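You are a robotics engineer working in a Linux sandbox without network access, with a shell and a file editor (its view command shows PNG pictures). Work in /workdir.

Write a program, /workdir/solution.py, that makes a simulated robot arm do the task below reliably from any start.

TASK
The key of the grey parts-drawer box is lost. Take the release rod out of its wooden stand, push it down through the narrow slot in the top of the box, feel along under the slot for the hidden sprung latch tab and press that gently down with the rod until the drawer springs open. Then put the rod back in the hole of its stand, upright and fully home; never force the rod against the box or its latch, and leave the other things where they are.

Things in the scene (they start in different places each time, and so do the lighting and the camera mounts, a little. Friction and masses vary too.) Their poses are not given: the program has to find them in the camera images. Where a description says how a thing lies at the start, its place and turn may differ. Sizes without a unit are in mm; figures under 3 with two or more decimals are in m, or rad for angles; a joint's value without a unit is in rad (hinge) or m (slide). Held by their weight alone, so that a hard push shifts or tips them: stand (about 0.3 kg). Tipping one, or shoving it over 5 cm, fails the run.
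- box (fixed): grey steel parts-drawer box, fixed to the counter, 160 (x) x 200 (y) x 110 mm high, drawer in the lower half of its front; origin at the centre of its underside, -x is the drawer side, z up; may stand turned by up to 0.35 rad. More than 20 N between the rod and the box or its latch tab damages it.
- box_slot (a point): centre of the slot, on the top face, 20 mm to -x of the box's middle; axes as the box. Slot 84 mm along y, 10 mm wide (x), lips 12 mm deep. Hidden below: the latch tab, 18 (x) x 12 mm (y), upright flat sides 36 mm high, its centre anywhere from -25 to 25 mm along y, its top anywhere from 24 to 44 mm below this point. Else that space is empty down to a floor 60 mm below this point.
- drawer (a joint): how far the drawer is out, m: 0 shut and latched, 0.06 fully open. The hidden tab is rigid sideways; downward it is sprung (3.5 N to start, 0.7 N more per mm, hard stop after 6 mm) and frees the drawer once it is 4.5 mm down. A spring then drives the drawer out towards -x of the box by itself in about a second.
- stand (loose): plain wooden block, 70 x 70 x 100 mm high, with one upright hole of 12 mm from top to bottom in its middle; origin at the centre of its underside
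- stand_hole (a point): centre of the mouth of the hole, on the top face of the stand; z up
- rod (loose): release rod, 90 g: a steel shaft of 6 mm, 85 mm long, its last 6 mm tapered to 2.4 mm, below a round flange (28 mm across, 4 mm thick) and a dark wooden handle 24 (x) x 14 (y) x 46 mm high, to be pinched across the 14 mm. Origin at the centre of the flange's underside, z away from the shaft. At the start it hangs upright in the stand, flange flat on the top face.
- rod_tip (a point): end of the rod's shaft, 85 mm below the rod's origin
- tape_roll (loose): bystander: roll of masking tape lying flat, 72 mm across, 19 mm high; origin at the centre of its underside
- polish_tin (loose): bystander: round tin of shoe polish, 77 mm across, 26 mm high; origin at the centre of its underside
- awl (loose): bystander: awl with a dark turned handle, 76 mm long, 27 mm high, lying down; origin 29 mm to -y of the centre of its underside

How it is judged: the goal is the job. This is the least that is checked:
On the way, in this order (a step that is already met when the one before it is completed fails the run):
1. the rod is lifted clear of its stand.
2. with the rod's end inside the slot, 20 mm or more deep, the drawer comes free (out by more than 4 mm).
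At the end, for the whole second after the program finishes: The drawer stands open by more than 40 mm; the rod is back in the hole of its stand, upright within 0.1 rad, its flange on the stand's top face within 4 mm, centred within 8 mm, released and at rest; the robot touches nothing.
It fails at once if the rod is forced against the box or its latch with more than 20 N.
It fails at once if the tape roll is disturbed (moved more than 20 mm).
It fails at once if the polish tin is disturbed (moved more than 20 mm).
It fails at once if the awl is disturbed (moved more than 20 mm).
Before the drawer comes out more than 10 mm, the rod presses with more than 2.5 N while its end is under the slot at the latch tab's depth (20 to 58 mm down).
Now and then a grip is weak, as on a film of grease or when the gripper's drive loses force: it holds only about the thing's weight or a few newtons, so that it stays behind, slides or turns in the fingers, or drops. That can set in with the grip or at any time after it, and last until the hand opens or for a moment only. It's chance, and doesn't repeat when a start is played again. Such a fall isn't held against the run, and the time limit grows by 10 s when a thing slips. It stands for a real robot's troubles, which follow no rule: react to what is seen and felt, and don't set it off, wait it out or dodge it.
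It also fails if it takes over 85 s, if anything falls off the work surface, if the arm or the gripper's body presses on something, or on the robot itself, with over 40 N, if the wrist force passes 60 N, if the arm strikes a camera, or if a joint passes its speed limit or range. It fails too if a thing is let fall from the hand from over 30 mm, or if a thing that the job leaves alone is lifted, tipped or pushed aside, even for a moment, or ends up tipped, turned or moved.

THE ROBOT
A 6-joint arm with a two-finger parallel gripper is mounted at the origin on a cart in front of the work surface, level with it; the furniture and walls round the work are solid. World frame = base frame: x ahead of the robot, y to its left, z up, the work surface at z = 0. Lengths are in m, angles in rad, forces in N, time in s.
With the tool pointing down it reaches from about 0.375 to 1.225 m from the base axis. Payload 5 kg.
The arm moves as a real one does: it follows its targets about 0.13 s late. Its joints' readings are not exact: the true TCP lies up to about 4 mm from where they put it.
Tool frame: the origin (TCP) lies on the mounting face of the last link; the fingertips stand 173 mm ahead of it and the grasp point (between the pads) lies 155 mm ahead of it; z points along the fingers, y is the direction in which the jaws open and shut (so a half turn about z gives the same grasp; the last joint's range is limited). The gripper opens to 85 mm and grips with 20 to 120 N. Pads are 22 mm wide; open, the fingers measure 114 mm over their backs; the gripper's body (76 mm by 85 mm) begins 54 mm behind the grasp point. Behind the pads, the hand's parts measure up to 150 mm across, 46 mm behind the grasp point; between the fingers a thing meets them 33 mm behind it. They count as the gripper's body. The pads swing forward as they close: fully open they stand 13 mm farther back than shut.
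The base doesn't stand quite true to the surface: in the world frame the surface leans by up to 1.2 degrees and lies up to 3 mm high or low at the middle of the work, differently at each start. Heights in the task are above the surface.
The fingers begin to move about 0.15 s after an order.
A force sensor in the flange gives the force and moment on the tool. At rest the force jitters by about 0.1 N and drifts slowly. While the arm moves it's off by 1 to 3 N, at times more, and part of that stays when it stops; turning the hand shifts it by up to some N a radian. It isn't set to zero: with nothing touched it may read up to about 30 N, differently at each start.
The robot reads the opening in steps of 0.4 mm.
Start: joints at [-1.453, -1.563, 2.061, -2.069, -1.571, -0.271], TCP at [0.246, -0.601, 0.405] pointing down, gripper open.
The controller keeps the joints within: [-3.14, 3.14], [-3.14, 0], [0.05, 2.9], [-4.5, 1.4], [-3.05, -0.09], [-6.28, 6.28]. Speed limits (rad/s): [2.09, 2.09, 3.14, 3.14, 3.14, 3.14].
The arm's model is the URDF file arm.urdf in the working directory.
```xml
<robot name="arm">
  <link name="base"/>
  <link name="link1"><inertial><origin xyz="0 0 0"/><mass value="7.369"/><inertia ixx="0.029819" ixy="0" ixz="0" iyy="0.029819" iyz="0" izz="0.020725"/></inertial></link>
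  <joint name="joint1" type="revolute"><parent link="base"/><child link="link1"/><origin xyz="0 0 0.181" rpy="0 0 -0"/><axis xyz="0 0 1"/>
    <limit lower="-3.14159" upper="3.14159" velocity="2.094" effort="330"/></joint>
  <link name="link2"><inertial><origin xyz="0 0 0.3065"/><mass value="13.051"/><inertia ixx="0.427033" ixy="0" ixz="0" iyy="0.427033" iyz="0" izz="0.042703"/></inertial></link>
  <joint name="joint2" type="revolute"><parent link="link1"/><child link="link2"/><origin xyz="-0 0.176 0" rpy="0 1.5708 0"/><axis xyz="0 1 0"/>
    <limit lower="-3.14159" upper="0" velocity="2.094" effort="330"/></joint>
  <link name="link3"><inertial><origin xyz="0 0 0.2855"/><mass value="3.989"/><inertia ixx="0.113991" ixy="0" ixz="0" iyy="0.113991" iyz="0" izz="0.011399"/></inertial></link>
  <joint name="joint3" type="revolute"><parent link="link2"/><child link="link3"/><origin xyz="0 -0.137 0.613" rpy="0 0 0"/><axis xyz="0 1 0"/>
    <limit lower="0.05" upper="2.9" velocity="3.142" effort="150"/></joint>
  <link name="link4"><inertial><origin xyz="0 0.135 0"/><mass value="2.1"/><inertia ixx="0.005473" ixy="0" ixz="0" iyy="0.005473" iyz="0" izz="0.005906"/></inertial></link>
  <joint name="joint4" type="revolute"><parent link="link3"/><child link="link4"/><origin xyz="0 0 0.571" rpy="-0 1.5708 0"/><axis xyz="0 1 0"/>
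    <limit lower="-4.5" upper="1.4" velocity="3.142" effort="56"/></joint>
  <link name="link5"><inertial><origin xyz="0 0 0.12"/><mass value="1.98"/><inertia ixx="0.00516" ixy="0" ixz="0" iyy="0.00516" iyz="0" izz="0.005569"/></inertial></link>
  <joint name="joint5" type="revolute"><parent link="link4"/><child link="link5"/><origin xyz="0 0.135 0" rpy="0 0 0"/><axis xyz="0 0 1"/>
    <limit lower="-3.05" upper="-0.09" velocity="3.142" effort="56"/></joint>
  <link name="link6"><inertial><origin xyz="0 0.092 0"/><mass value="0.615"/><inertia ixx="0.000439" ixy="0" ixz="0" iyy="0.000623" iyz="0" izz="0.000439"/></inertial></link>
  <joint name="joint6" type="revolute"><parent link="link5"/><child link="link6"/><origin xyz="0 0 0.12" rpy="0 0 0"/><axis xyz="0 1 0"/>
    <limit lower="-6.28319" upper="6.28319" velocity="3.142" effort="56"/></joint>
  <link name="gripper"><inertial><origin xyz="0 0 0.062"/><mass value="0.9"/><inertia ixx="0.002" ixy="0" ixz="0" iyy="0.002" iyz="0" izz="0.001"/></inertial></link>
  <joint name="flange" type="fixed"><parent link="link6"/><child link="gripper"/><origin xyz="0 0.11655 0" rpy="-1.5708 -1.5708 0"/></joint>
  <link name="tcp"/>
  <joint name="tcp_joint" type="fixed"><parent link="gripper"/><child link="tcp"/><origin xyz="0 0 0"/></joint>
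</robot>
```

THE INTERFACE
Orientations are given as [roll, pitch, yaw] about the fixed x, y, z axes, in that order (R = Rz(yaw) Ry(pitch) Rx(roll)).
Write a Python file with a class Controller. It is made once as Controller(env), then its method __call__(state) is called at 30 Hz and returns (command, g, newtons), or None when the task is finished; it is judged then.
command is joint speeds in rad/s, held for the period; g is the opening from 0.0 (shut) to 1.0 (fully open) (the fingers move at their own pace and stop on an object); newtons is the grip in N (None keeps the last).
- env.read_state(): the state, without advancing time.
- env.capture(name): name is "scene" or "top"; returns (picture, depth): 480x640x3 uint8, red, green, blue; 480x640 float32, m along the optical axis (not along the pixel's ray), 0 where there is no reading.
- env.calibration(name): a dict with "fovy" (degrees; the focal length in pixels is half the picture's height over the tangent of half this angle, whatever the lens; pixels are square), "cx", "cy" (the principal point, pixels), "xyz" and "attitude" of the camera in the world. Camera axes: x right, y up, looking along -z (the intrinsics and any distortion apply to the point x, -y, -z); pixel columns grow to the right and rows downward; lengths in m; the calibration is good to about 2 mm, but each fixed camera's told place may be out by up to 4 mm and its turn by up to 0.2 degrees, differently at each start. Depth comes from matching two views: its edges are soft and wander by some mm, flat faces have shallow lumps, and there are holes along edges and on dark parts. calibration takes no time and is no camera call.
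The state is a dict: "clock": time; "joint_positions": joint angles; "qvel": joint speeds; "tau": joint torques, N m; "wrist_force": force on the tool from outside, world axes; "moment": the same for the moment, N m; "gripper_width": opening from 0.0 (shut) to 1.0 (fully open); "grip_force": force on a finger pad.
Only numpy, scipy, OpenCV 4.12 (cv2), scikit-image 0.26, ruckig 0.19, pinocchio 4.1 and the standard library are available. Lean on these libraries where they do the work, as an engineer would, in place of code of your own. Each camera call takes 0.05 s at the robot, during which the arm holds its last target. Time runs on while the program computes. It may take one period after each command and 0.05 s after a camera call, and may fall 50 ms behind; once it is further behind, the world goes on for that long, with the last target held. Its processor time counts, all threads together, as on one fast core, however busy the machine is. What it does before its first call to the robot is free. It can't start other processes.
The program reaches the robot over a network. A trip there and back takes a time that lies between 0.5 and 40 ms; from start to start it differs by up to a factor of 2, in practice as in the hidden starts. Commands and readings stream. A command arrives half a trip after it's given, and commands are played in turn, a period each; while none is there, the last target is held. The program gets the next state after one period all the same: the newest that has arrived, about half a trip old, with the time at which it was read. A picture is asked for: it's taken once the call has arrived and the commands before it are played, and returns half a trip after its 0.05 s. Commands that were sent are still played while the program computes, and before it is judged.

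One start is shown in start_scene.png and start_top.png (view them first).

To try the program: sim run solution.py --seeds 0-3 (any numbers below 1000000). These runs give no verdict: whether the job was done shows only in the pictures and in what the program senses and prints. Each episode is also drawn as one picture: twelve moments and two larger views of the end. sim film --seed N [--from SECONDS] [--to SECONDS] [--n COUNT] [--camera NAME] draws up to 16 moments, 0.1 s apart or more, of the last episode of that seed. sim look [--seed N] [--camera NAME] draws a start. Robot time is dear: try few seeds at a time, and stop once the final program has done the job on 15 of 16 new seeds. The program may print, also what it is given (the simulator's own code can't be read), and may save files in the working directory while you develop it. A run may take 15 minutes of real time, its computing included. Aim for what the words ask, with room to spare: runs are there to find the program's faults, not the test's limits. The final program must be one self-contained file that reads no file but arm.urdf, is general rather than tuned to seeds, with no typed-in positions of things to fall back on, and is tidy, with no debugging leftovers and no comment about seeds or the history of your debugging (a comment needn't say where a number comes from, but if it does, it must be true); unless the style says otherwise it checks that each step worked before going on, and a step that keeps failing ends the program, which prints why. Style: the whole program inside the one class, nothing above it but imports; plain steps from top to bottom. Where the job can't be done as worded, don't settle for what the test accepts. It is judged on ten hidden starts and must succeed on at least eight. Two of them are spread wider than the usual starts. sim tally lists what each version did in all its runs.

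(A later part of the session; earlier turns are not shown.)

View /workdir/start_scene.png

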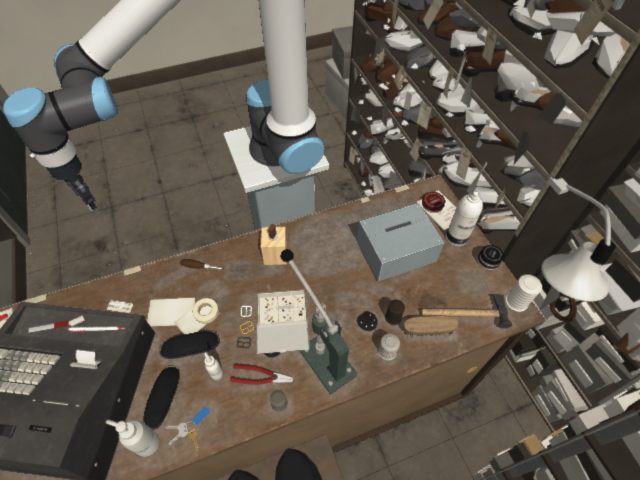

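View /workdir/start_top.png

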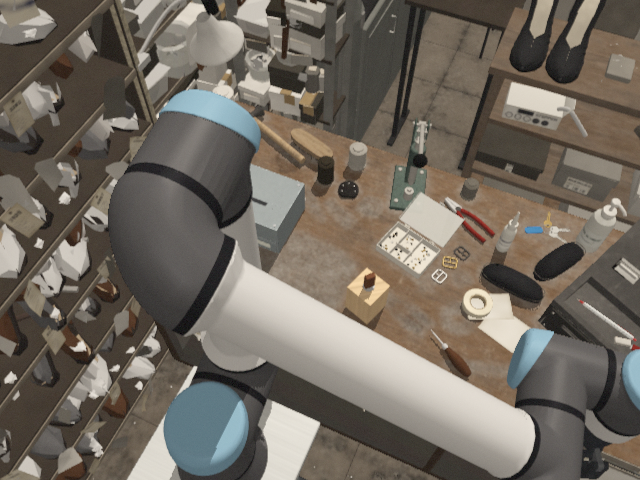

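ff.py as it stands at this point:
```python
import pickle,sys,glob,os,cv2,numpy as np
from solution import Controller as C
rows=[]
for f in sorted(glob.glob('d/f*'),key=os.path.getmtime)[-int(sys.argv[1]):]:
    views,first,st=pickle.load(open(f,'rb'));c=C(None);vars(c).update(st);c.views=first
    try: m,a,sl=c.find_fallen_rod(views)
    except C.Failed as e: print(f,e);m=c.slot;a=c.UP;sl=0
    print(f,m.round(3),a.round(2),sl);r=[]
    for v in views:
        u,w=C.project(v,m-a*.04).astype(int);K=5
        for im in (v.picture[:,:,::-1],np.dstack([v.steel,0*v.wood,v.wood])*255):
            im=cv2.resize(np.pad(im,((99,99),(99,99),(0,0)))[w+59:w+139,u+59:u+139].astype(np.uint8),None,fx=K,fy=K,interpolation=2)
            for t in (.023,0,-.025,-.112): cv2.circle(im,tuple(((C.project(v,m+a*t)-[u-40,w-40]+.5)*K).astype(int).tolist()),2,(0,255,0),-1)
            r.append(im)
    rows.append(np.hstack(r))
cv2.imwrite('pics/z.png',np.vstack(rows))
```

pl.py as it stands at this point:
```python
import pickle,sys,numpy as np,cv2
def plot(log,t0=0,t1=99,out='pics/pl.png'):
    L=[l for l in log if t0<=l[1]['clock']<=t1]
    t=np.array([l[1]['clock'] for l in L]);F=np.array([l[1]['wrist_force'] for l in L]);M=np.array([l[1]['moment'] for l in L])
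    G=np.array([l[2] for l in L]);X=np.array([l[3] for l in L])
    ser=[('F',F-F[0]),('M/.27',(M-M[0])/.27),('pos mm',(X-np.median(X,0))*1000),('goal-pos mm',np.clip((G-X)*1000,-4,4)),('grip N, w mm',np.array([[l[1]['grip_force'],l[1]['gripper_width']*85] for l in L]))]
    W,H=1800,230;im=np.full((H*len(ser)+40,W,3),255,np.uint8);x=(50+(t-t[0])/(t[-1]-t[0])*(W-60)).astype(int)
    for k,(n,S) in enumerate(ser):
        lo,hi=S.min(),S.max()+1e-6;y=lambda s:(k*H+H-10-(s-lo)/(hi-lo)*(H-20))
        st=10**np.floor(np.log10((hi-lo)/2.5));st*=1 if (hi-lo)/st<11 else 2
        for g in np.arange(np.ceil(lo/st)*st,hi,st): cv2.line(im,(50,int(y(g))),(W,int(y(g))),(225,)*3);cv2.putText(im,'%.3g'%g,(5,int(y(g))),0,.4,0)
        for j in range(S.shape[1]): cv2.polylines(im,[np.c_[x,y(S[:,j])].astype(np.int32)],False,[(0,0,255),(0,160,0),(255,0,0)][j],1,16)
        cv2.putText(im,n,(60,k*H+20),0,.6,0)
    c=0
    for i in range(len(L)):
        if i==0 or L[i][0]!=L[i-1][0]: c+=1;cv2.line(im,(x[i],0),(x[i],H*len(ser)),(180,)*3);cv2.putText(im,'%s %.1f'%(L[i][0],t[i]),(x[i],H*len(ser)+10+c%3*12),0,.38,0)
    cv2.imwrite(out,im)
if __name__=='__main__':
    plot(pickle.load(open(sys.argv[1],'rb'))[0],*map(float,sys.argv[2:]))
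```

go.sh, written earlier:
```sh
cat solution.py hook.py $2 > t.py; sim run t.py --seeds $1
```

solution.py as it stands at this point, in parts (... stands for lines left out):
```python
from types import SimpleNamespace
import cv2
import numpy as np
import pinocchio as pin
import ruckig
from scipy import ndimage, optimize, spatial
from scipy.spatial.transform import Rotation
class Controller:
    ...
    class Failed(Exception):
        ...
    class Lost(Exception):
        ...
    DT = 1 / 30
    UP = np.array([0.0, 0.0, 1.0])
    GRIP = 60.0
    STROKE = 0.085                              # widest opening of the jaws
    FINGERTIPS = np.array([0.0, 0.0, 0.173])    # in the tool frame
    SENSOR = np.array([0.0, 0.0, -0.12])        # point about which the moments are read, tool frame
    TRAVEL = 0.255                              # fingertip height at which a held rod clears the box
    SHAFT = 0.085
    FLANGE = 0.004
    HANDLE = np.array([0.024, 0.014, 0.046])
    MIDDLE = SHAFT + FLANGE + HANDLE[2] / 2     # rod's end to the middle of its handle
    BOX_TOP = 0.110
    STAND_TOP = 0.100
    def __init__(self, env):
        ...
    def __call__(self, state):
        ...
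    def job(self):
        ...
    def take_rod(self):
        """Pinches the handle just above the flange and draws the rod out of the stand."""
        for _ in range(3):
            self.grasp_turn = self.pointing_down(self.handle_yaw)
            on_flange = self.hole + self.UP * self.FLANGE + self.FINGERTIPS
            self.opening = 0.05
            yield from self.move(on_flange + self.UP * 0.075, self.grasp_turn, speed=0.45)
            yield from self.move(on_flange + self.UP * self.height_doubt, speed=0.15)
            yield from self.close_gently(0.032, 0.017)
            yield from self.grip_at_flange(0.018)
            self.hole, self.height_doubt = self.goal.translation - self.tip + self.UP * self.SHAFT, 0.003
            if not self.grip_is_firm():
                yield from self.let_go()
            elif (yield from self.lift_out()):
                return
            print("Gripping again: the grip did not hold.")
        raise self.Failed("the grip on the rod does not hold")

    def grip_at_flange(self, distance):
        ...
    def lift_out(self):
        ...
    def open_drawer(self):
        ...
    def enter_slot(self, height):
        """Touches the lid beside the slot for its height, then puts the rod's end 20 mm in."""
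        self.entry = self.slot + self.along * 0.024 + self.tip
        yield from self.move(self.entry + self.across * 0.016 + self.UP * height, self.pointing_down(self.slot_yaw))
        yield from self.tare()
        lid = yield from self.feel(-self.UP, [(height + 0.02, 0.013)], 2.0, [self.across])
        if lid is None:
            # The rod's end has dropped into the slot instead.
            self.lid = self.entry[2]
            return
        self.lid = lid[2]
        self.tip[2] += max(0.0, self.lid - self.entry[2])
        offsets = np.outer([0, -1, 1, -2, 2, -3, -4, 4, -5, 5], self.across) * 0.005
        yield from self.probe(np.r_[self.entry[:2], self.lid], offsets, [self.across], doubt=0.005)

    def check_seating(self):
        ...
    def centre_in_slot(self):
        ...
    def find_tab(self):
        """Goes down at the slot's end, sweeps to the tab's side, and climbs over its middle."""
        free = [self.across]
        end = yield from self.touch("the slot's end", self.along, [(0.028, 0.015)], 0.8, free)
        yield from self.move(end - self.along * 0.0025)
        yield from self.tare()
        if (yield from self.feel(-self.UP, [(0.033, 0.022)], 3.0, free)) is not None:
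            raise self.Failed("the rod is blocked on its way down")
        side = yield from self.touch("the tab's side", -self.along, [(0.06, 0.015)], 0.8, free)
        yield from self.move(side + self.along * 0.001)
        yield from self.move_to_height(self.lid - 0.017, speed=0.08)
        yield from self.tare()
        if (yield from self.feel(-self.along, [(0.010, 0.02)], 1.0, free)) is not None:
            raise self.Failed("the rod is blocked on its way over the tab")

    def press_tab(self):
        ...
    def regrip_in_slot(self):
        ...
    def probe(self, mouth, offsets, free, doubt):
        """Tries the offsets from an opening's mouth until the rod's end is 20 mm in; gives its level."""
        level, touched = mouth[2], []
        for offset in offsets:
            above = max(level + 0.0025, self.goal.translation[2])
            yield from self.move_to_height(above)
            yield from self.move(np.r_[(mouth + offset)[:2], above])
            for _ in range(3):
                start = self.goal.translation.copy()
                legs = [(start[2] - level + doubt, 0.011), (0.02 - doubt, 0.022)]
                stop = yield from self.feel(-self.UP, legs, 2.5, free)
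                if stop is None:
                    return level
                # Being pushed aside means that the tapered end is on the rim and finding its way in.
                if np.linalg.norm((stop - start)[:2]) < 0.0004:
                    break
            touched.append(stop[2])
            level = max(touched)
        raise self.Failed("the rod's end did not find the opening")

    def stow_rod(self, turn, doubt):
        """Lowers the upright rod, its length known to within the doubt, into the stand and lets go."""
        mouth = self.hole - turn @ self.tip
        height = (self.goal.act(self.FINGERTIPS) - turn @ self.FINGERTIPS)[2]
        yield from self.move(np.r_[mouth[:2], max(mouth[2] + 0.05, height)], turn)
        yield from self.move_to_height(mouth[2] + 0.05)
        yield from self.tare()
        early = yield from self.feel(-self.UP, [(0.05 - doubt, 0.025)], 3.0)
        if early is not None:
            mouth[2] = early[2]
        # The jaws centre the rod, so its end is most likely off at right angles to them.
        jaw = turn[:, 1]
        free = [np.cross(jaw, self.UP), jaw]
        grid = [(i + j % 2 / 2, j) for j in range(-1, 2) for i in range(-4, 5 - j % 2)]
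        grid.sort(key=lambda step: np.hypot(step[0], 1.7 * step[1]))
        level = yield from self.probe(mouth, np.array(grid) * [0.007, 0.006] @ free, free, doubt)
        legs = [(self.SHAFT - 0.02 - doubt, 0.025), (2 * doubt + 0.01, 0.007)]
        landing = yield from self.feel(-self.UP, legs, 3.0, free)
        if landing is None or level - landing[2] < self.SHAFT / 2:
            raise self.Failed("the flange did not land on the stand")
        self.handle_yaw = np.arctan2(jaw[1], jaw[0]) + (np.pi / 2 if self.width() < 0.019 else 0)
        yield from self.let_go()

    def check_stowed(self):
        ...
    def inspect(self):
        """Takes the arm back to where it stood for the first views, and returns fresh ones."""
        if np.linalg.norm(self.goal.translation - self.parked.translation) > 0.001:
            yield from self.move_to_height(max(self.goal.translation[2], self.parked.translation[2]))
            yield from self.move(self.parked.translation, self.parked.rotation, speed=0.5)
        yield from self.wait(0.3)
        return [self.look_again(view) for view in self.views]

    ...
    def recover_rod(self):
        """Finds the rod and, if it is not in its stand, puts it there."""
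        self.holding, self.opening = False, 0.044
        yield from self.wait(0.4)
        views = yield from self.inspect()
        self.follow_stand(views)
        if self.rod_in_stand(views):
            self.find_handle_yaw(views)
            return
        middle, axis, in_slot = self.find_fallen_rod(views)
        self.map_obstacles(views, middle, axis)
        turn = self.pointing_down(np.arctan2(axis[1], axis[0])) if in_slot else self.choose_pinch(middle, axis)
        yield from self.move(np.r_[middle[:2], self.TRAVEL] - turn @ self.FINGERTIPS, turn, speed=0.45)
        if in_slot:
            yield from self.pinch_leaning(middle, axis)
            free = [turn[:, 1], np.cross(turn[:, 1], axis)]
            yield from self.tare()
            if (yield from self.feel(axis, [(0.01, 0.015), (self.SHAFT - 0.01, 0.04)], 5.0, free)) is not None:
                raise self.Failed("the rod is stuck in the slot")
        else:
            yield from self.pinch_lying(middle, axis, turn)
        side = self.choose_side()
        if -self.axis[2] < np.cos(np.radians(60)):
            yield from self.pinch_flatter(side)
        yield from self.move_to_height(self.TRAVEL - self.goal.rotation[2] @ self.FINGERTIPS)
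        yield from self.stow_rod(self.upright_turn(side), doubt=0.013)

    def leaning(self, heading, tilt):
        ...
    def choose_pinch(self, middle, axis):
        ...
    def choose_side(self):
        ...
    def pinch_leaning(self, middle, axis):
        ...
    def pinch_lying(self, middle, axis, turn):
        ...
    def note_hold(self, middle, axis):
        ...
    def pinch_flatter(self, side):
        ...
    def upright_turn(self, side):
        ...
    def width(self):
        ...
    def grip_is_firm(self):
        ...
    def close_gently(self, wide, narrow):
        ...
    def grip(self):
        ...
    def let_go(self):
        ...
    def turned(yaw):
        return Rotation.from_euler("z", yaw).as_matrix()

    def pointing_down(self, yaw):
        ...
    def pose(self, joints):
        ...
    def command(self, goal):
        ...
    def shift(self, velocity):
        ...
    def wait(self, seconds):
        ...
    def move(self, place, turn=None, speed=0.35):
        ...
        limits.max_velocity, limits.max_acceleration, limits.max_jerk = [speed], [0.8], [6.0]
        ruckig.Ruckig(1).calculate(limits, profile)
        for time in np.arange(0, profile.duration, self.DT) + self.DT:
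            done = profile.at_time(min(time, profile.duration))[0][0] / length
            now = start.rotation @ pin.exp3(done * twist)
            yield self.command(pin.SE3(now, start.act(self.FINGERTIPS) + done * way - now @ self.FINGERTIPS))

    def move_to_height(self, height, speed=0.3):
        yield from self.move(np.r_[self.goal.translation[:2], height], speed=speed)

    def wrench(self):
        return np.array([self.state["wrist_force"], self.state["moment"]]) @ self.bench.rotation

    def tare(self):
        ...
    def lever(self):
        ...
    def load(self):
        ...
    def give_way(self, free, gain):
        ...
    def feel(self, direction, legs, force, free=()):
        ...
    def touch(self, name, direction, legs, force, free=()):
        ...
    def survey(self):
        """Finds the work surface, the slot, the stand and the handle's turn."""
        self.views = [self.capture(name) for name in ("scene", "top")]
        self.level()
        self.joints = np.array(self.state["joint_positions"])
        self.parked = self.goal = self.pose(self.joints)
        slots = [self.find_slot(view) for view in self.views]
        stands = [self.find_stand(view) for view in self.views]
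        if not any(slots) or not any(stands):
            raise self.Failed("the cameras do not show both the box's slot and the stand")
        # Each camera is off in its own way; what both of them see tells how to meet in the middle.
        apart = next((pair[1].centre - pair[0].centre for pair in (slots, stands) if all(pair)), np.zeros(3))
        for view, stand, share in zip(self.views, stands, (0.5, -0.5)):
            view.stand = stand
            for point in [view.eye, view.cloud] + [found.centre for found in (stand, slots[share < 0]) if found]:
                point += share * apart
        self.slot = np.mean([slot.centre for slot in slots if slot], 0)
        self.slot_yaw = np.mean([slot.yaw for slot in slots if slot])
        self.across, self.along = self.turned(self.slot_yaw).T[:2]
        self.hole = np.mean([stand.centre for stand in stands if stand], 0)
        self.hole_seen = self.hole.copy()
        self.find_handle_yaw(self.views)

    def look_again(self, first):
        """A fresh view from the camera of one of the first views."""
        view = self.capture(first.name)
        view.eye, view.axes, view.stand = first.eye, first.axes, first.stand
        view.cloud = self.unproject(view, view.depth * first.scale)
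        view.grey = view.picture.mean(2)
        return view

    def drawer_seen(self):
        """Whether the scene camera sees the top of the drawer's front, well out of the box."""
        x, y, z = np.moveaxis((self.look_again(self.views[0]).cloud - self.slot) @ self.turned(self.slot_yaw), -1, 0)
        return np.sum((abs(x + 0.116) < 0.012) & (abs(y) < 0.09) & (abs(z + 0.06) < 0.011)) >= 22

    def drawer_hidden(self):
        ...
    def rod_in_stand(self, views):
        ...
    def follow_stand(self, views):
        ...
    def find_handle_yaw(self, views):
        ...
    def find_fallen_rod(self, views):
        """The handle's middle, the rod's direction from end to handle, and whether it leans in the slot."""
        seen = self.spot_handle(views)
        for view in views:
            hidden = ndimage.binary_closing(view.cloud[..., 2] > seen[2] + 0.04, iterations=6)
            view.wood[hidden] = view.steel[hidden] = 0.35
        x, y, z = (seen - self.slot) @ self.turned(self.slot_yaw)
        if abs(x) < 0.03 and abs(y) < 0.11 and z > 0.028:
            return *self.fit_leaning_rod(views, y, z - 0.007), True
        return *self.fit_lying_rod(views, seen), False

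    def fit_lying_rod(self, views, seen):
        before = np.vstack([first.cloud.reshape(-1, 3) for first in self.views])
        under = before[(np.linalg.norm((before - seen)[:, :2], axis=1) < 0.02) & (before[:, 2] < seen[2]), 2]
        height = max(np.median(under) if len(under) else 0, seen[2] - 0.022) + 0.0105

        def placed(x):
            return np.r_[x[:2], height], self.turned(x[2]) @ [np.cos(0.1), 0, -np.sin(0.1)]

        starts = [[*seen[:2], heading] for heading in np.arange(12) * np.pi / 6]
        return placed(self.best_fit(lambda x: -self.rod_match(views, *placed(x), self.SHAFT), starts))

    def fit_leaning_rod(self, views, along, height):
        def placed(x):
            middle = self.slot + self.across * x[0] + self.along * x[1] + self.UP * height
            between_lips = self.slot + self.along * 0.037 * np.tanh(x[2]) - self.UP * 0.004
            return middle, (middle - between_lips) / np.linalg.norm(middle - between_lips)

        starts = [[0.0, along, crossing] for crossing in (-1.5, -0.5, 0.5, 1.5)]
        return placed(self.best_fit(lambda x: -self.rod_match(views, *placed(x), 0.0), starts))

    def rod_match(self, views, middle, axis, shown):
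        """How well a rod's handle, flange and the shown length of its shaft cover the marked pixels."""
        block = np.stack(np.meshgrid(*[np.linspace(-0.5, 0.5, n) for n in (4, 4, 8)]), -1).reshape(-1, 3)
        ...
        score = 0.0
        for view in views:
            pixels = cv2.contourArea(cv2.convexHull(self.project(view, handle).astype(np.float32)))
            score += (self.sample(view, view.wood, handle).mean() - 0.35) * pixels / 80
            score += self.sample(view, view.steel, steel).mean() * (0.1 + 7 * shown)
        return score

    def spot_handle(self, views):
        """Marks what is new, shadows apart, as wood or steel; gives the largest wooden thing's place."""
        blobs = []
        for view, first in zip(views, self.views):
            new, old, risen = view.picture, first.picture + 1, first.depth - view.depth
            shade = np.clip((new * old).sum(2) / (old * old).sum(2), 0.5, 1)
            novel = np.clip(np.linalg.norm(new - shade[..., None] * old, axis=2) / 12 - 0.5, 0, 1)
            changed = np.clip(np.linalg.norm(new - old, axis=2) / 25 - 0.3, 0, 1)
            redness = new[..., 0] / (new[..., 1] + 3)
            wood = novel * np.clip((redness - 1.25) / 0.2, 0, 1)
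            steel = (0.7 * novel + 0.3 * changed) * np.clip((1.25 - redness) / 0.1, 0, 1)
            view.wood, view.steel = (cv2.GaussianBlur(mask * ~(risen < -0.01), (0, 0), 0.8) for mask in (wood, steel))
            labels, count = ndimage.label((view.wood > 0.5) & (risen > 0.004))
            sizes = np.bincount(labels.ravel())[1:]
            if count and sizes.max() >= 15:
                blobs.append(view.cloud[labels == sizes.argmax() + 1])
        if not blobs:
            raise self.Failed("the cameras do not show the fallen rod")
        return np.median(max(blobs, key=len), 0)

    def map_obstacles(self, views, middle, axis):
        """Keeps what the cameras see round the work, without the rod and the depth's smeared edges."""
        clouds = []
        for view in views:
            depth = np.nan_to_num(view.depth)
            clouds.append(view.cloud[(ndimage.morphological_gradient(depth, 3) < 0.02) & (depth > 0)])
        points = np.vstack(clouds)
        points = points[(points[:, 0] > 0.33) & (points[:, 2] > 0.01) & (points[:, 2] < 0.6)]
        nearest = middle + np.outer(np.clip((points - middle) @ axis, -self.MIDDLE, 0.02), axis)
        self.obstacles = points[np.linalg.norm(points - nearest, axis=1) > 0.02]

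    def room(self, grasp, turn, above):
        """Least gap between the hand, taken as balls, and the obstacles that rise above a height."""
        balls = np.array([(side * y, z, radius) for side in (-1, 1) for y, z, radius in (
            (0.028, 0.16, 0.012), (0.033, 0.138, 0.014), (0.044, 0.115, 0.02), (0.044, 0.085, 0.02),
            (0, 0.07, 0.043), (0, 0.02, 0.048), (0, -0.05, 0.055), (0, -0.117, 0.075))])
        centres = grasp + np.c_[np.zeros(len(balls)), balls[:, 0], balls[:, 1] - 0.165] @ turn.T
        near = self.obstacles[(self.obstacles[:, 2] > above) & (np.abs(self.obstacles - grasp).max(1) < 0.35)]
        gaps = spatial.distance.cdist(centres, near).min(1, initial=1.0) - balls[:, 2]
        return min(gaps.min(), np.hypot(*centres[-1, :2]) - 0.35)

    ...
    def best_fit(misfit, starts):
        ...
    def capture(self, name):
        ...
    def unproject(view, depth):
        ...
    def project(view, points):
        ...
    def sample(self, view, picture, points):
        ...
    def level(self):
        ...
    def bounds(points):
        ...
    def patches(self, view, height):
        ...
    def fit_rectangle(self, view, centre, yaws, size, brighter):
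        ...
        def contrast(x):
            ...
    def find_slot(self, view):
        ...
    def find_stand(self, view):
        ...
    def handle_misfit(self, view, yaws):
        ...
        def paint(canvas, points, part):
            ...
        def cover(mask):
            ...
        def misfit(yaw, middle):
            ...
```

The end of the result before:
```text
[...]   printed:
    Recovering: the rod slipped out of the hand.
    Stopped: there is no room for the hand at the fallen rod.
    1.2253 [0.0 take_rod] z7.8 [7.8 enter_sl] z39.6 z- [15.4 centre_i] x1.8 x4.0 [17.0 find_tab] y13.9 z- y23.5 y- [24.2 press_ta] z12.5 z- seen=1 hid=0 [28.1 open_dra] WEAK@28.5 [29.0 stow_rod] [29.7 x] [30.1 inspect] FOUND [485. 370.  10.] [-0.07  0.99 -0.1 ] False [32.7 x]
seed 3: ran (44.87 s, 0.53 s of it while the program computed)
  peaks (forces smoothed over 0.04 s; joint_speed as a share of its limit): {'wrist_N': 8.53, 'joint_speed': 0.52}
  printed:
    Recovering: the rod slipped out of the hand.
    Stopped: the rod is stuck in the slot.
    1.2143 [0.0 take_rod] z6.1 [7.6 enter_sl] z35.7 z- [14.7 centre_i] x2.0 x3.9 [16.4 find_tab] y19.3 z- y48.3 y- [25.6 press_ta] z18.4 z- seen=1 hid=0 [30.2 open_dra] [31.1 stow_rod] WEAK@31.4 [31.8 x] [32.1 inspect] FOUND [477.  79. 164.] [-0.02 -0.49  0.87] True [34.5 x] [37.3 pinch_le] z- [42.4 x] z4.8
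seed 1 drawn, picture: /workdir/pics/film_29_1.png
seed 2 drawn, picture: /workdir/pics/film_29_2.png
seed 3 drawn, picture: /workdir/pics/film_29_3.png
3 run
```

```bash
cd /workdir; python ff.py 2; python pl.py d/r1.2143.pkl 37 45
```

View /workdir/pics/z.png

View /workdir/pics/pl.png

```text
d/f1.2253_32.pkl [0.485 0.37  0.01 ] [-0.07  0.99 -0.1 ] False
d/f1.2143_34.pkl [0.477 0.079 0.164] [-0.02 -0.49  0.87] True
```

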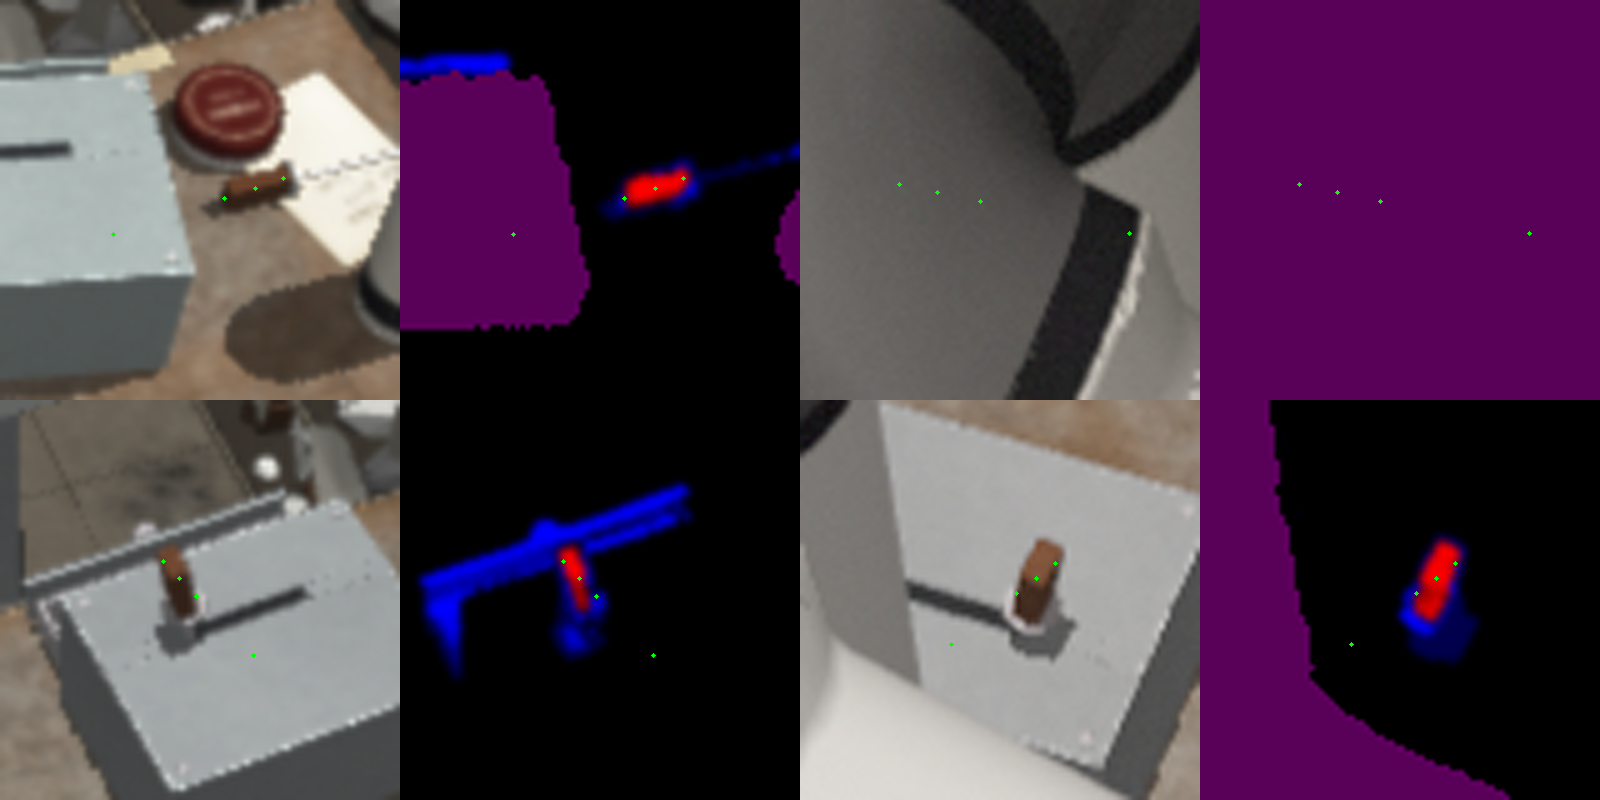

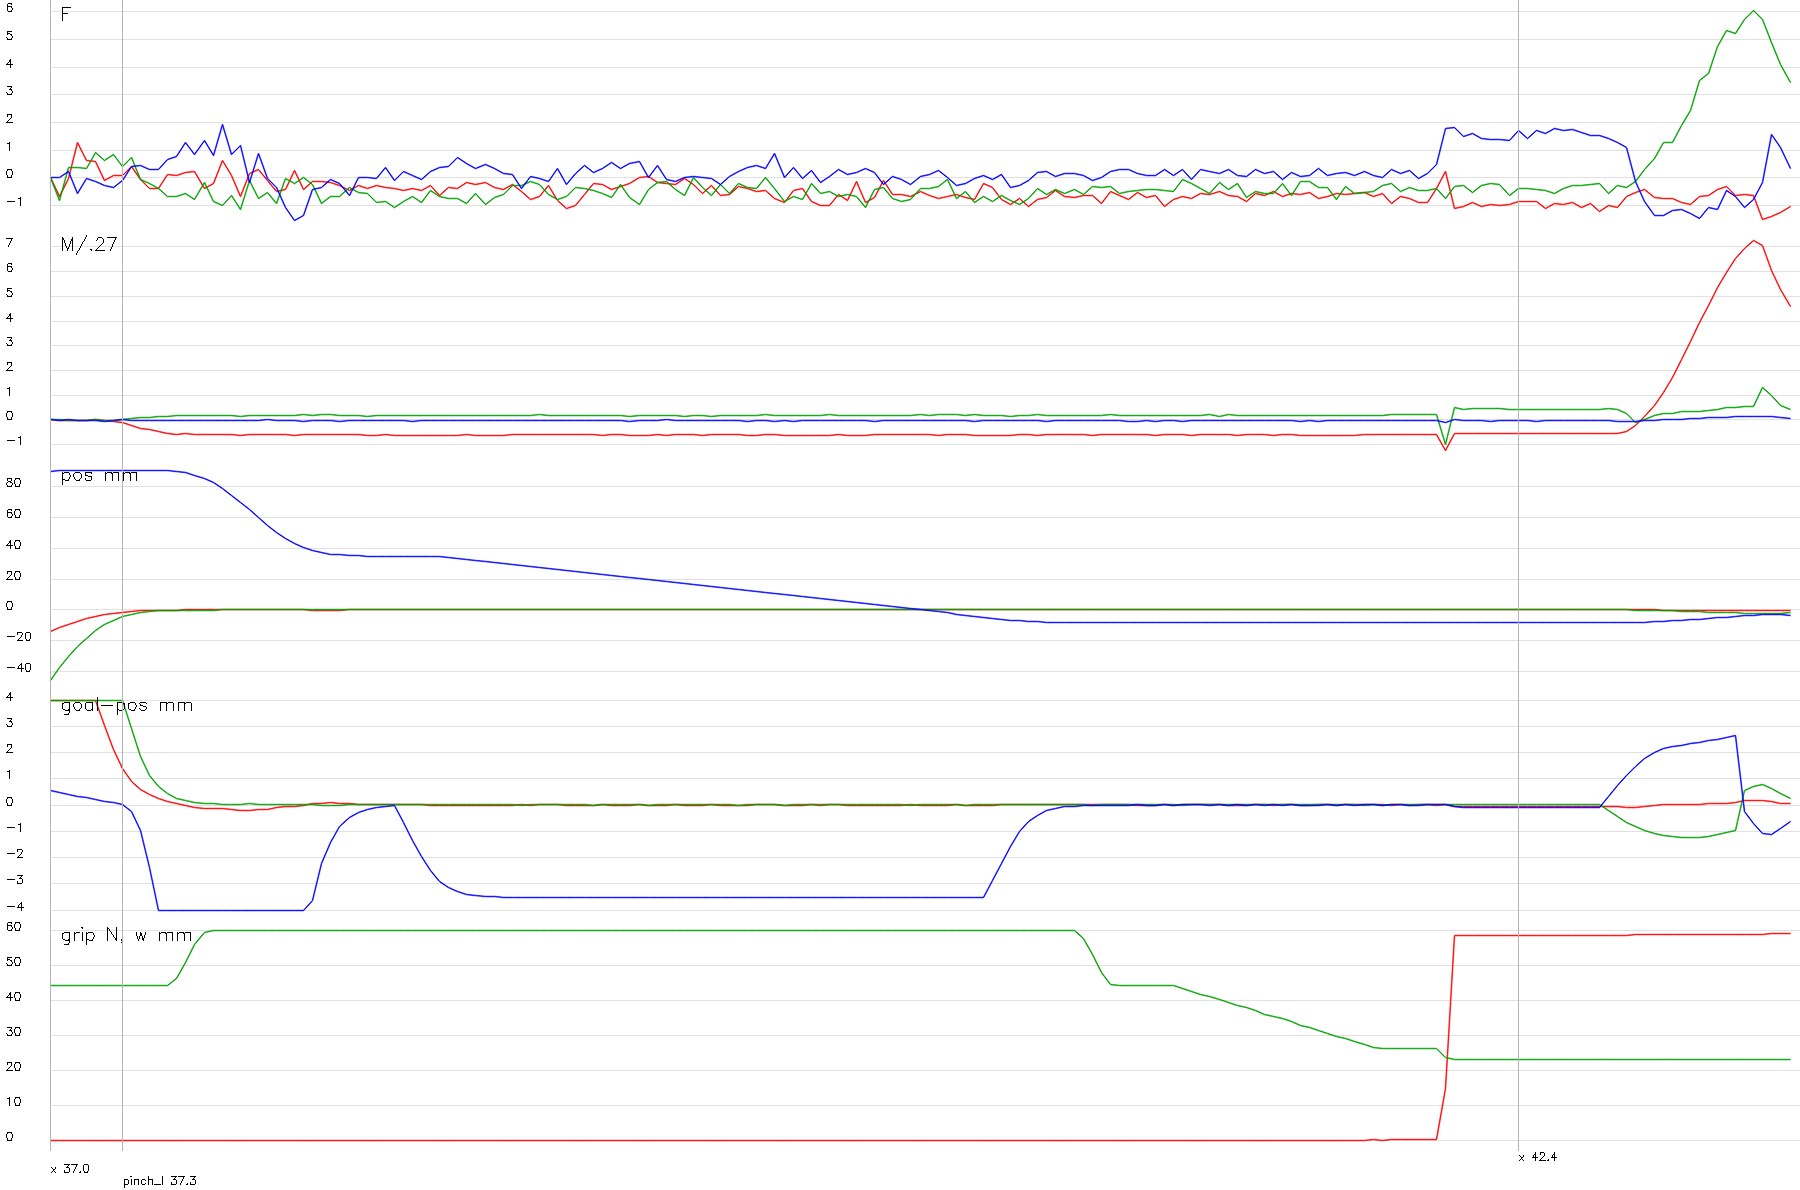

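```bash
cd /workdir; python - <<'E'
s=open('solution.py').read()
def rep(a,b,new):
    global s
    i=s.index(a);j=s.index(b,i);s=s[:i]+new+s[j:]
def sub(a,b):
    global s
    assert s.count(a)==1,(a,s.count(a));s=s.replace(a,b)
sub("view.wood[hidden] = view.steel[hidden] = 0.35","view.wood[hidden], view.steel[hidden] = 0.35, 0.1")
rep("        starts = [[*seen[:2], heading]","    def fit_leaning",'''        def misfit(x):
            return -self.rod_match(views, *placed(x), (0, np.pi / 2), self.SHAFT)

        return placed(self.best_fit(misfit, [[*seen[:2], heading] for heading in np.arange(8) * np.pi / 4]))

''')
rep("        starts = [[0.0, along, crossing]","    def spot_handle",'''        def misfit(x):
            return -self.rod_match(views, *placed(x), np.arange(4) * np.pi / 4, 0.0)

        return placed(self.best_fit(misfit, [[0.0, along, crossing] for crossing in (-2, -0.7, 0, 0.7, 2)]))

    def rod_match(self, views, middle, axis, rolls, shown):
        """How well a rod's handle, at the best of the rolls, and its shown steel cover the marked pixels."""
        block = np.stack(np.meshgrid(*[np.linspace(-0.46, 0.46, n) for n in (5, 4, 8)]), -1).reshape(-1, 3)
        turn = pin.Quaternion.FromTwoVectors(self.UP, axis).matrix() @ self.turned(np.arctan2(axis[1], axis[0]))
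        wood = np.zeros(len(rolls))
        for i, roll in enumerate(rolls):
            handle = middle + block * self.HANDLE @ (turn @ self.turned(roll)).T
            for view in views:
                pixels = cv2.contourArea(cv2.convexHull(self.project(view, handle).astype(np.float32)))
                wood[i] += (self.sample(view, view.wood, handle).mean() - 0.35) * pixels / 80
        steel = middle - np.outer(np.linspace(0.026, 0.026 + shown, 20), axis)
        return wood.max() + (0.1 + 7 * shown) * sum(self.sample(view, view.steel, steel).mean() for view in views)

''')
sub("""        return Rotation.from_euler("z", yaw).as_matrix()""","""        return pin.rpy.rpyToMatrix(0.0, 0.0, float(yaw))""")
sub("self.along * 0.037 * np.tanh","self.along * 0.039 * np.tanh")
sub("""            yield from self.tare()
            if (yield from self.feel(axis, [(0.01, 0.015), (self.SHAFT - 0.01, 0.04)], 5.0, free))""","""            if (yield from self.feel(axis, [(0.02, 0.015), (self.SHAFT - 0.02, 0.03)], 6.0, free))""")
open('solution.py','w').write(s)
E
time python ff.py 9; python -c "
import cv2;i=cv2.imread('/workdir/pics/z.png');import numpy as np
n=i.shape[0]//400;r=[i[k*400:k*400+400,:400] for k in range(n)];r+=[r[0]*0]*(-n%5)
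cv2.imwrite('/workdir/pics/z.png',np.vstack([np.hstack(r[k:k+5]) for k in range(0,len(r),5)]))"
```

View /workdir/pics/z.png

```text
d/f1.2340_13.pkl [ 0.421 -0.059  0.009] [ 0.95  0.3  -0.1 ] False
d/f1.2687_12.pkl [0.658 0.295 0.01 ] [-0.79  0.6  -0.1 ] False
d/f1.2253_55.pkl [0.496 0.232 0.139] [0.45 0.47 0.76] True
d/f1.2253_45.pkl [0.495 0.234 0.139] [0.42 0.49 0.76] True
d/f1.2143_11.pkl [0.447 0.001 0.009] [-0.03  0.99 -0.1 ] False
d/f1.2687_35.pkl [0.462 0.188 0.17 ] [0.32 0.12 0.94] True
d/f1.2253_32.pkl [0.486 0.37  0.01 ] [-0.13 -0.99 -0.1 ] False
d/f1.2143_34.pkl [0.478 0.079 0.164] [-0.01 -0.47  0.88] True

real	0m3.548s
user	0m3.898s
sys	0m0.239s
```

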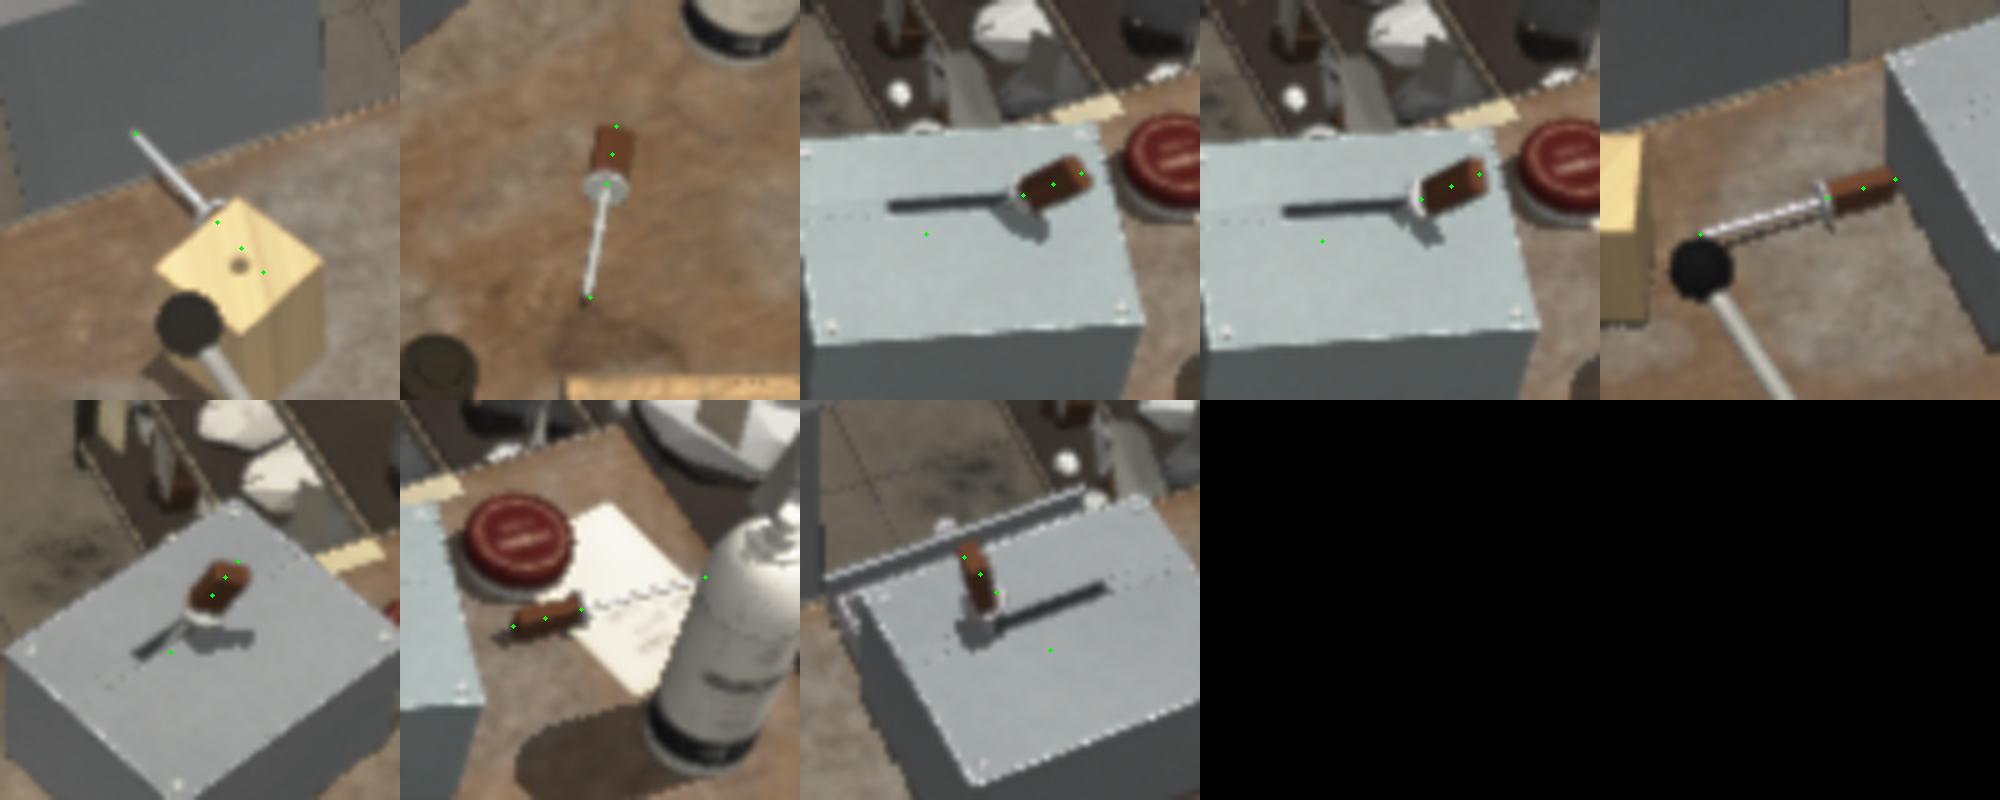

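```bash
cd /workdir; python - <<'E'
s=open('solution.py').read()
def rep(a,b,new):
    global s
    i=s.index(a);j=s.index(b,i);s=s[:i]+new+s[j:]
def sub(a,b):
    global s
    assert s.count(a)==1,(a,s.count(a));s=s.replace(a,b)
rep("        steel = middle - np.outer","    def spot_handle",'''        angles = np.arange(12) * np.pi / 6
        steel = np.c_[0.012 * np.cos(angles), 0.012 * np.sin(angles), np.full(12, -0.025)]
        if with_shaft:
            steel = np.vstack([steel, np.outer(np.linspace(-0.03, -0.11, 24), self.UP)])
        return wood.max() + sum(self.sample(view, view.steel, middle + steel @ turn.T).sum() for view in views) / 36

''')
sub("rolls, shown):","rolls, with_shaft):");sub("and its shown steel cover","its flange and its shaft cover")
sub("(0, np.pi / 2), self.SHAFT)","(0, np.pi / 2), with_shaft=True)");sub("np.pi / 4, 0.0)","np.pi / 4, with_shaft=False)")
open('solution.py','w').write(s)
E
python ff.py 9; python -c "
import cv2;i=cv2.imread('/workdir/pics/z.png');import numpy as np
n=i.shape[0]//400;r=[i[k*400:k*400+400,:400] for k in range(n)]+[i[-400:,800:1200]];r+=[r[0]*0]*(-len(r)%5)
cv2.imwrite('/workdir/pics/z.png',np.vstack([np.hstack(r[k:k+5]) for k in range(0,len(r),5)]))"
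```

View /workdir/pics/z.png

```text
d/f1.2340_13.pkl [ 0.415 -0.06   0.009] [ 0.95  0.3  -0.1 ] False
d/f1.2687_12.pkl [0.661 0.293 0.01 ] [-0.79  0.6  -0.1 ] False
d/f1.2253_55.pkl [0.495 0.234 0.139] [0.42 0.37 0.83] True
d/f1.2253_45.pkl [0.495 0.237 0.139] [0.4  0.41 0.82] True
d/f1.2143_11.pkl [ 0.447 -0.001  0.009] [-0.04  0.99 -0.1 ] False
d/f1.2687_35.pkl [0.463 0.186 0.17 ] [0.29 0.23 0.93] True
d/f1.2253_32.pkl [0.485 0.37  0.01 ] [-0.14 -0.99 -0.1 ] False
d/f1.2143_34.pkl [0.476 0.078 0.164] [-0.06 -0.2   0.98] True
```

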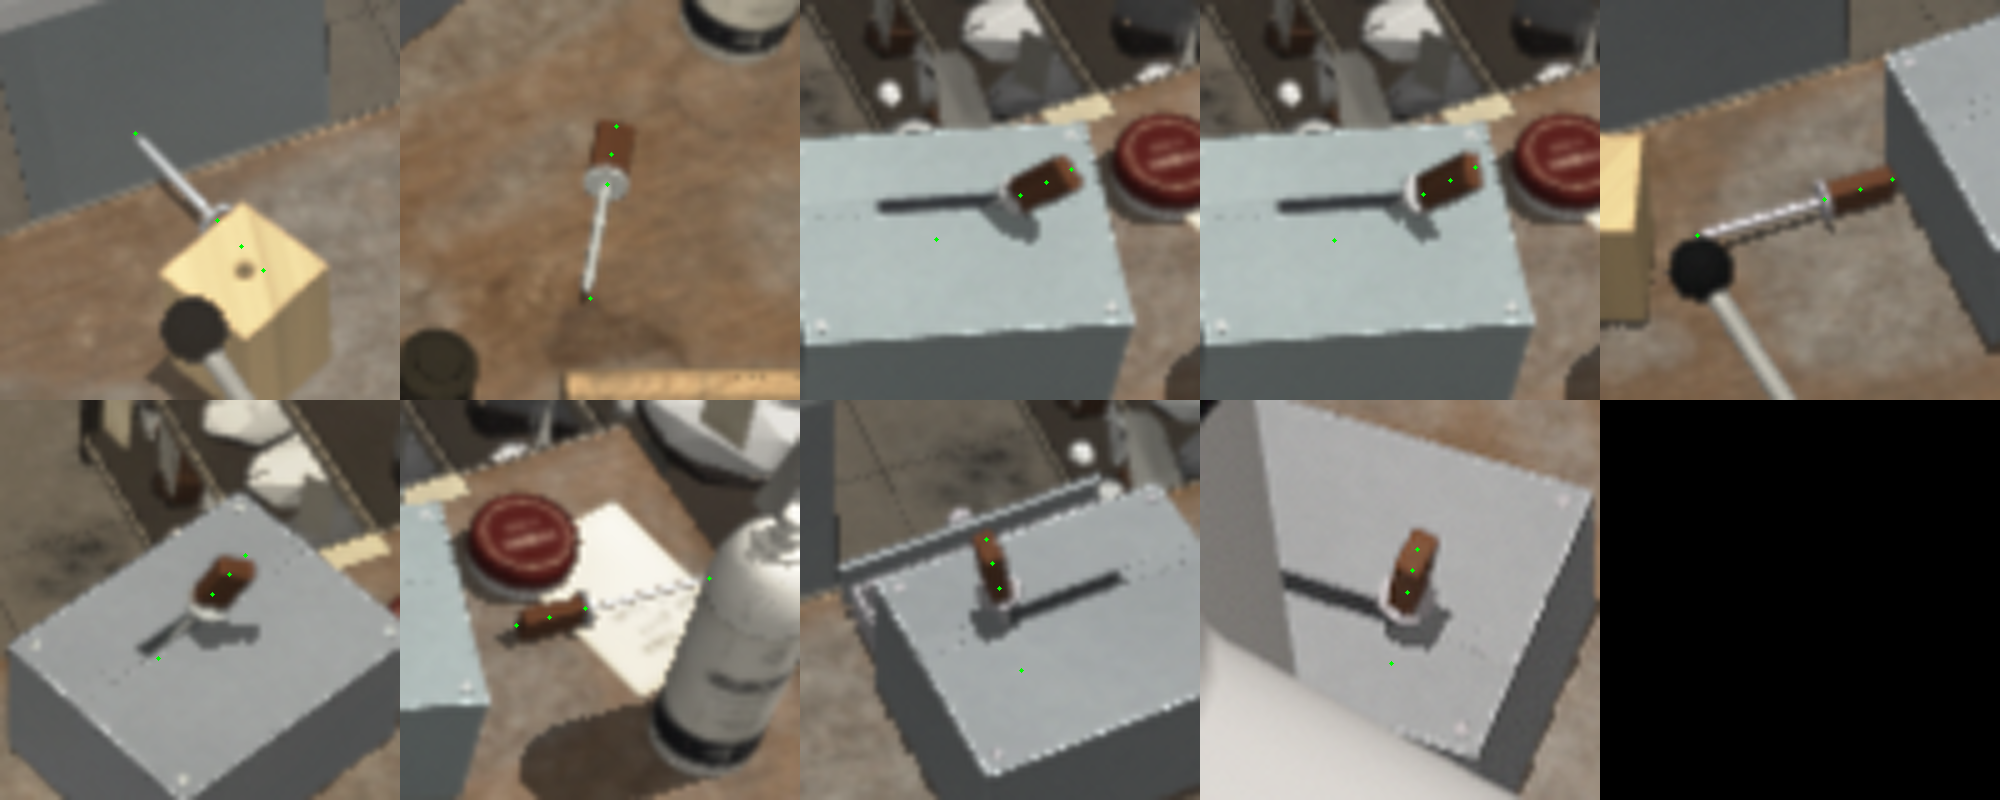

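```bash
cd /workdir; python - <<'E'
s=open('solution.py').read()
def rep(a,b,new):
    global s
    i=s.index(a);j=s.index(b,i);s=s[:i]+new+s[j:]
def sub(a,b):
    global s
    assert s.count(a)==1,(a,s.count(a));s=s.replace(a,b)
sub("    def move_to_height(",'''    def travel(self, place, turn, speed=0.35):
        """Crosses the bench, bending the way towards the robot if something tall stands close to it."""
        start, end = self.goal.act(self.FINGERTIPS), place + turn @ self.FINGERTIPS
        half_turn = self.goal.rotation @ pin.exp3(pin.log3(self.goal.rotation.T @ turn) / 2)
        vias = [(start + end) / 2 - [bend, 0, 0] for bend in (0, 0.05, 0.1)]
        rooms = [min(self.room(point, half_turn, min(start[2], end[2]))
                     for side in (start, end) for point in np.linspace(via, side, 5, endpoint=False))
                 for via in vias]
        best = np.argmax(np.minimum(rooms, 0.025))
        if best:
            yield from self.move(vias[best] - half_turn @ self.FINGERTIPS, half_turn, speed)
        yield from self.move(place, turn, speed)

    def move_to_height(''')
sub("self.move(on_flange + self.UP * 0.075,","self.travel(on_flange + self.UP * 0.075,")
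sub("self.move(self.entry + self.across","self.travel(self.entry + self.across")
sub("self.move(np.r_[mouth[:2], max(","self.travel(np.r_[mouth[:2], max(")
sub("self.move(self.parked.translation,","self.travel(self.parked.translation,")
sub("self.move(np.r_[middle[:2], self.TRAVEL]","self.travel(np.r_[middle[:2], self.TRAVEL]")
sub("[(0.028, 0.015)]","[(0.034, 0.015)]")
rep("        self.views = [self.capture(name)","        # Each camera is off",'''        for _ in range(3):
            self.views = [self.capture(name) for name in ("scene", "top")]
            self.level()
            slots = [self.find_slot(view) for view in self.views]
            stands = [self.find_stand(view) for view in self.views]
            if any(slots) and any(stands):
                break
        else:
            raise self.Failed("the cameras do not show both the box's slot and the stand")
''')
rep("        for view, stand, share in zip","        self.slot = np.mean",'''        for view, slot, stand, shift in zip(self.views, slots, stands, (apart / 2, -apart / 2)):
            view.stand = stand
            view.eye += shift
            view.cloud += shift
            for found in filter(None, (slot, stand)):
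                found.centre += shift
''')
sub("""        self.find_handle_yaw(self.views)
""","""        self.find_handle_yaw(self.views)
        self.map_obstacles(self.views, self.hole + self.UP * (self.MIDDLE - self.SHAFT), self.UP)
        self.joints = np.array(self.state["joint_positions"])
        self.parked = self.goal = self.pose(self.joints)
""")
sub("""        self.obstacles = points[np.linalg.norm(points - nearest, axis=1) > 0.02]""","""        points = points[np.linalg.norm(points - nearest, axis=1) > 0.02]
        self.obstacles = points[np.unique(np.round(points / 0.005) @ [1e6, 1e3, 1], return_index=True)[1]]""")
sub("""        near = self.obstacles[(self.obstacles[:, 2] > above) & (np.abs(self.obstacles - grasp).max(1) < 0.35)]
""","""        near = self.obstacles[self.obstacles[:, 2] > above]
        near = near[np.abs(near - grasp).max(1) < 0.35]
""")
open('solution.py','w').write(s)
h=open('hook.py').read().replace("    def drawer_seen","""    def travel(s,*a,**k):
        n=[0];m=s.move
        def mv(*a,**k): n[0]+=1;return m(*a,**k)
        s.move=mv
        try: yield from super().travel(*a,**k)
        finally: del s.move
        if n[0]>1: s.out.append('BEND')
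    def drawer_seen""")
open('hook.py','w').write(h)
E
rm d/r*; sh go.sh 100-105
```

```text
seed 100: ran (44.07 s, 0.43 s of it while the program computed)
  peaks (forces smoothed over 0.04 s; joint_speed as a share of its limit): {'wrist_N': 7.92, 'joint_speed': 0.4}
  printed:
    Done: the drawer is open and the rod is in its stand.
    1.2535 [0.0 take_rod] z8.0 [8.1 enter_sl] z38.4 z8.5 z- [17.0 centre_i] x4.1 x4.0 [19.0 find_tab] y18.7 z- y4.5 y- [25.3 press_ta] z15.2 z- seen=1 hid=0 [29.5 open_dra] [30.3 stow_rod] z- z- z66.6 [41.6 check_st] [42.5 x]
seed 101: ran (42.38 s, 0.39 s of it while the program computed)
  peaks (forces smoothed over 0.04 s; joint_speed as a share of its limit): {'wrist_N': 9.03, 'joint_speed': 0.37}
  printed:
    Done: the drawer is open and the rod is in its stand.
    1.2115 [0.0 take_rod] z-0.2 [6.3 enter_sl] z31.0 z- [13.1 centre_i] x2.2 x4.1 [14.9 find_tab] y15.1 z- y38.8 y- [23.2 press_ta] z8.7 z- seen=1 hid=0 [26.7 open_dra] [27.6 stow_rod] z- z- z74.6 [40.0 check_st] [40.8 x]
seed 102: ran (44.39 s, 0.42 s of it while the program computed)
  peaks (forces smoothed over 0.04 s; joint_speed as a share of its limit): {'wrist_N': 10.05, 'joint_speed': 0.42}
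  printed:
    Done: the drawer is open and the rod is in its stand.
    1.2289 [0.0 take_rod] z10.3 [8.8 enter_sl] z41.4 z- [16.4 centre_i] x1.3 x3.9 [18.0 find_tab] y17.1 z- y19.3 y- [25.2 press_ta] z17.9 z- seen=1 hid=0 [29.7 open_dra] [30.6 stow_rod] z- z- z65.0 [41.9 check_st] [42.8 x]
seed 103: ran (42.63 s, 0.43 s of it while the program computed)
  peaks (forces smoothed over 0.04 s; joint_speed as a share of its limit): {'wrist_N': 8.08, 'joint_speed': 0.75}
  printed:
    Done: the drawer is open and the rod is in its stand.
    1.2102 [0.0 take_rod] z5.4 [7.5 enter_sl] z36.5 z- [14.6 centre_i] x0.8 x3.9 [16.2 find_tab] y15.6 z- y10.8 y- [22.6 press_ta] z24.9 z- seen=1 hid=0 [27.9 open_dra] [28.8 stow_rod] z- z- z68.4 [40.2 check_st] [41.0 x]
seed 104: ran (43.74 s, 0.32 s of it while the program computed)
  peaks (forces smoothed over 0.04 s; joint_speed as a share of its limit): {'wrist_N': 12.02, 'joint_speed': 0.7}
  printed:
    Done: the drawer is open and the rod is in its stand.
    1.2428 [0.0 take_rod] z6.7 [7.8 enter_sl] z36.5 z- [15.1 centre_i] x0.3 x3.9 [16.6 find_tab] y18.5 z- y34.8 y- [24.8 press_ta] z11.9 z- seen=1 hid=0 [28.7 open_dra] [29.6 stow_rod] z- z- z68.4 [41.3 check_st] [42.1 x]
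seed 105: ran (44.72 s, 0.32 s of it while the program computed)
  peaks (forces smoothed over 0.04 s; joint_speed as a share of its limit): {'wrist_N': 7.81, 'joint_speed': 0.4}
  printed:
    Done: the drawer is open and the rod is in its stand.
    1.2482 [0.0 take_rod] z6.4 [7.7 enter_sl] z37.5 z- [15.2 centre_i] x1.5 x3.9 [16.9 find_tab] y14.6 z- y33.8 y- [24.8 press_ta] z23.0 z- seen=1 hid=0 [29.8 open_dra] [30.7 stow_rod] z- z- z67.4 [42.3 check_st] [43.1 x]
seed 100 drawn, picture: /workdir/pics/film_35_100.png
seed 101 drawn, picture: /workdir/pics/film_35_101.png
seed 102 drawn, picture: /workdir/pics/film_35_102.png
seed 103 drawn, picture: /workdir/pics/film_35_103.png
seed 104 drawn, picture: /workdir/pics/film_35_104.png
seed 105 drawn, picture: /workdir/pics/film_35_105.png
6 run
```

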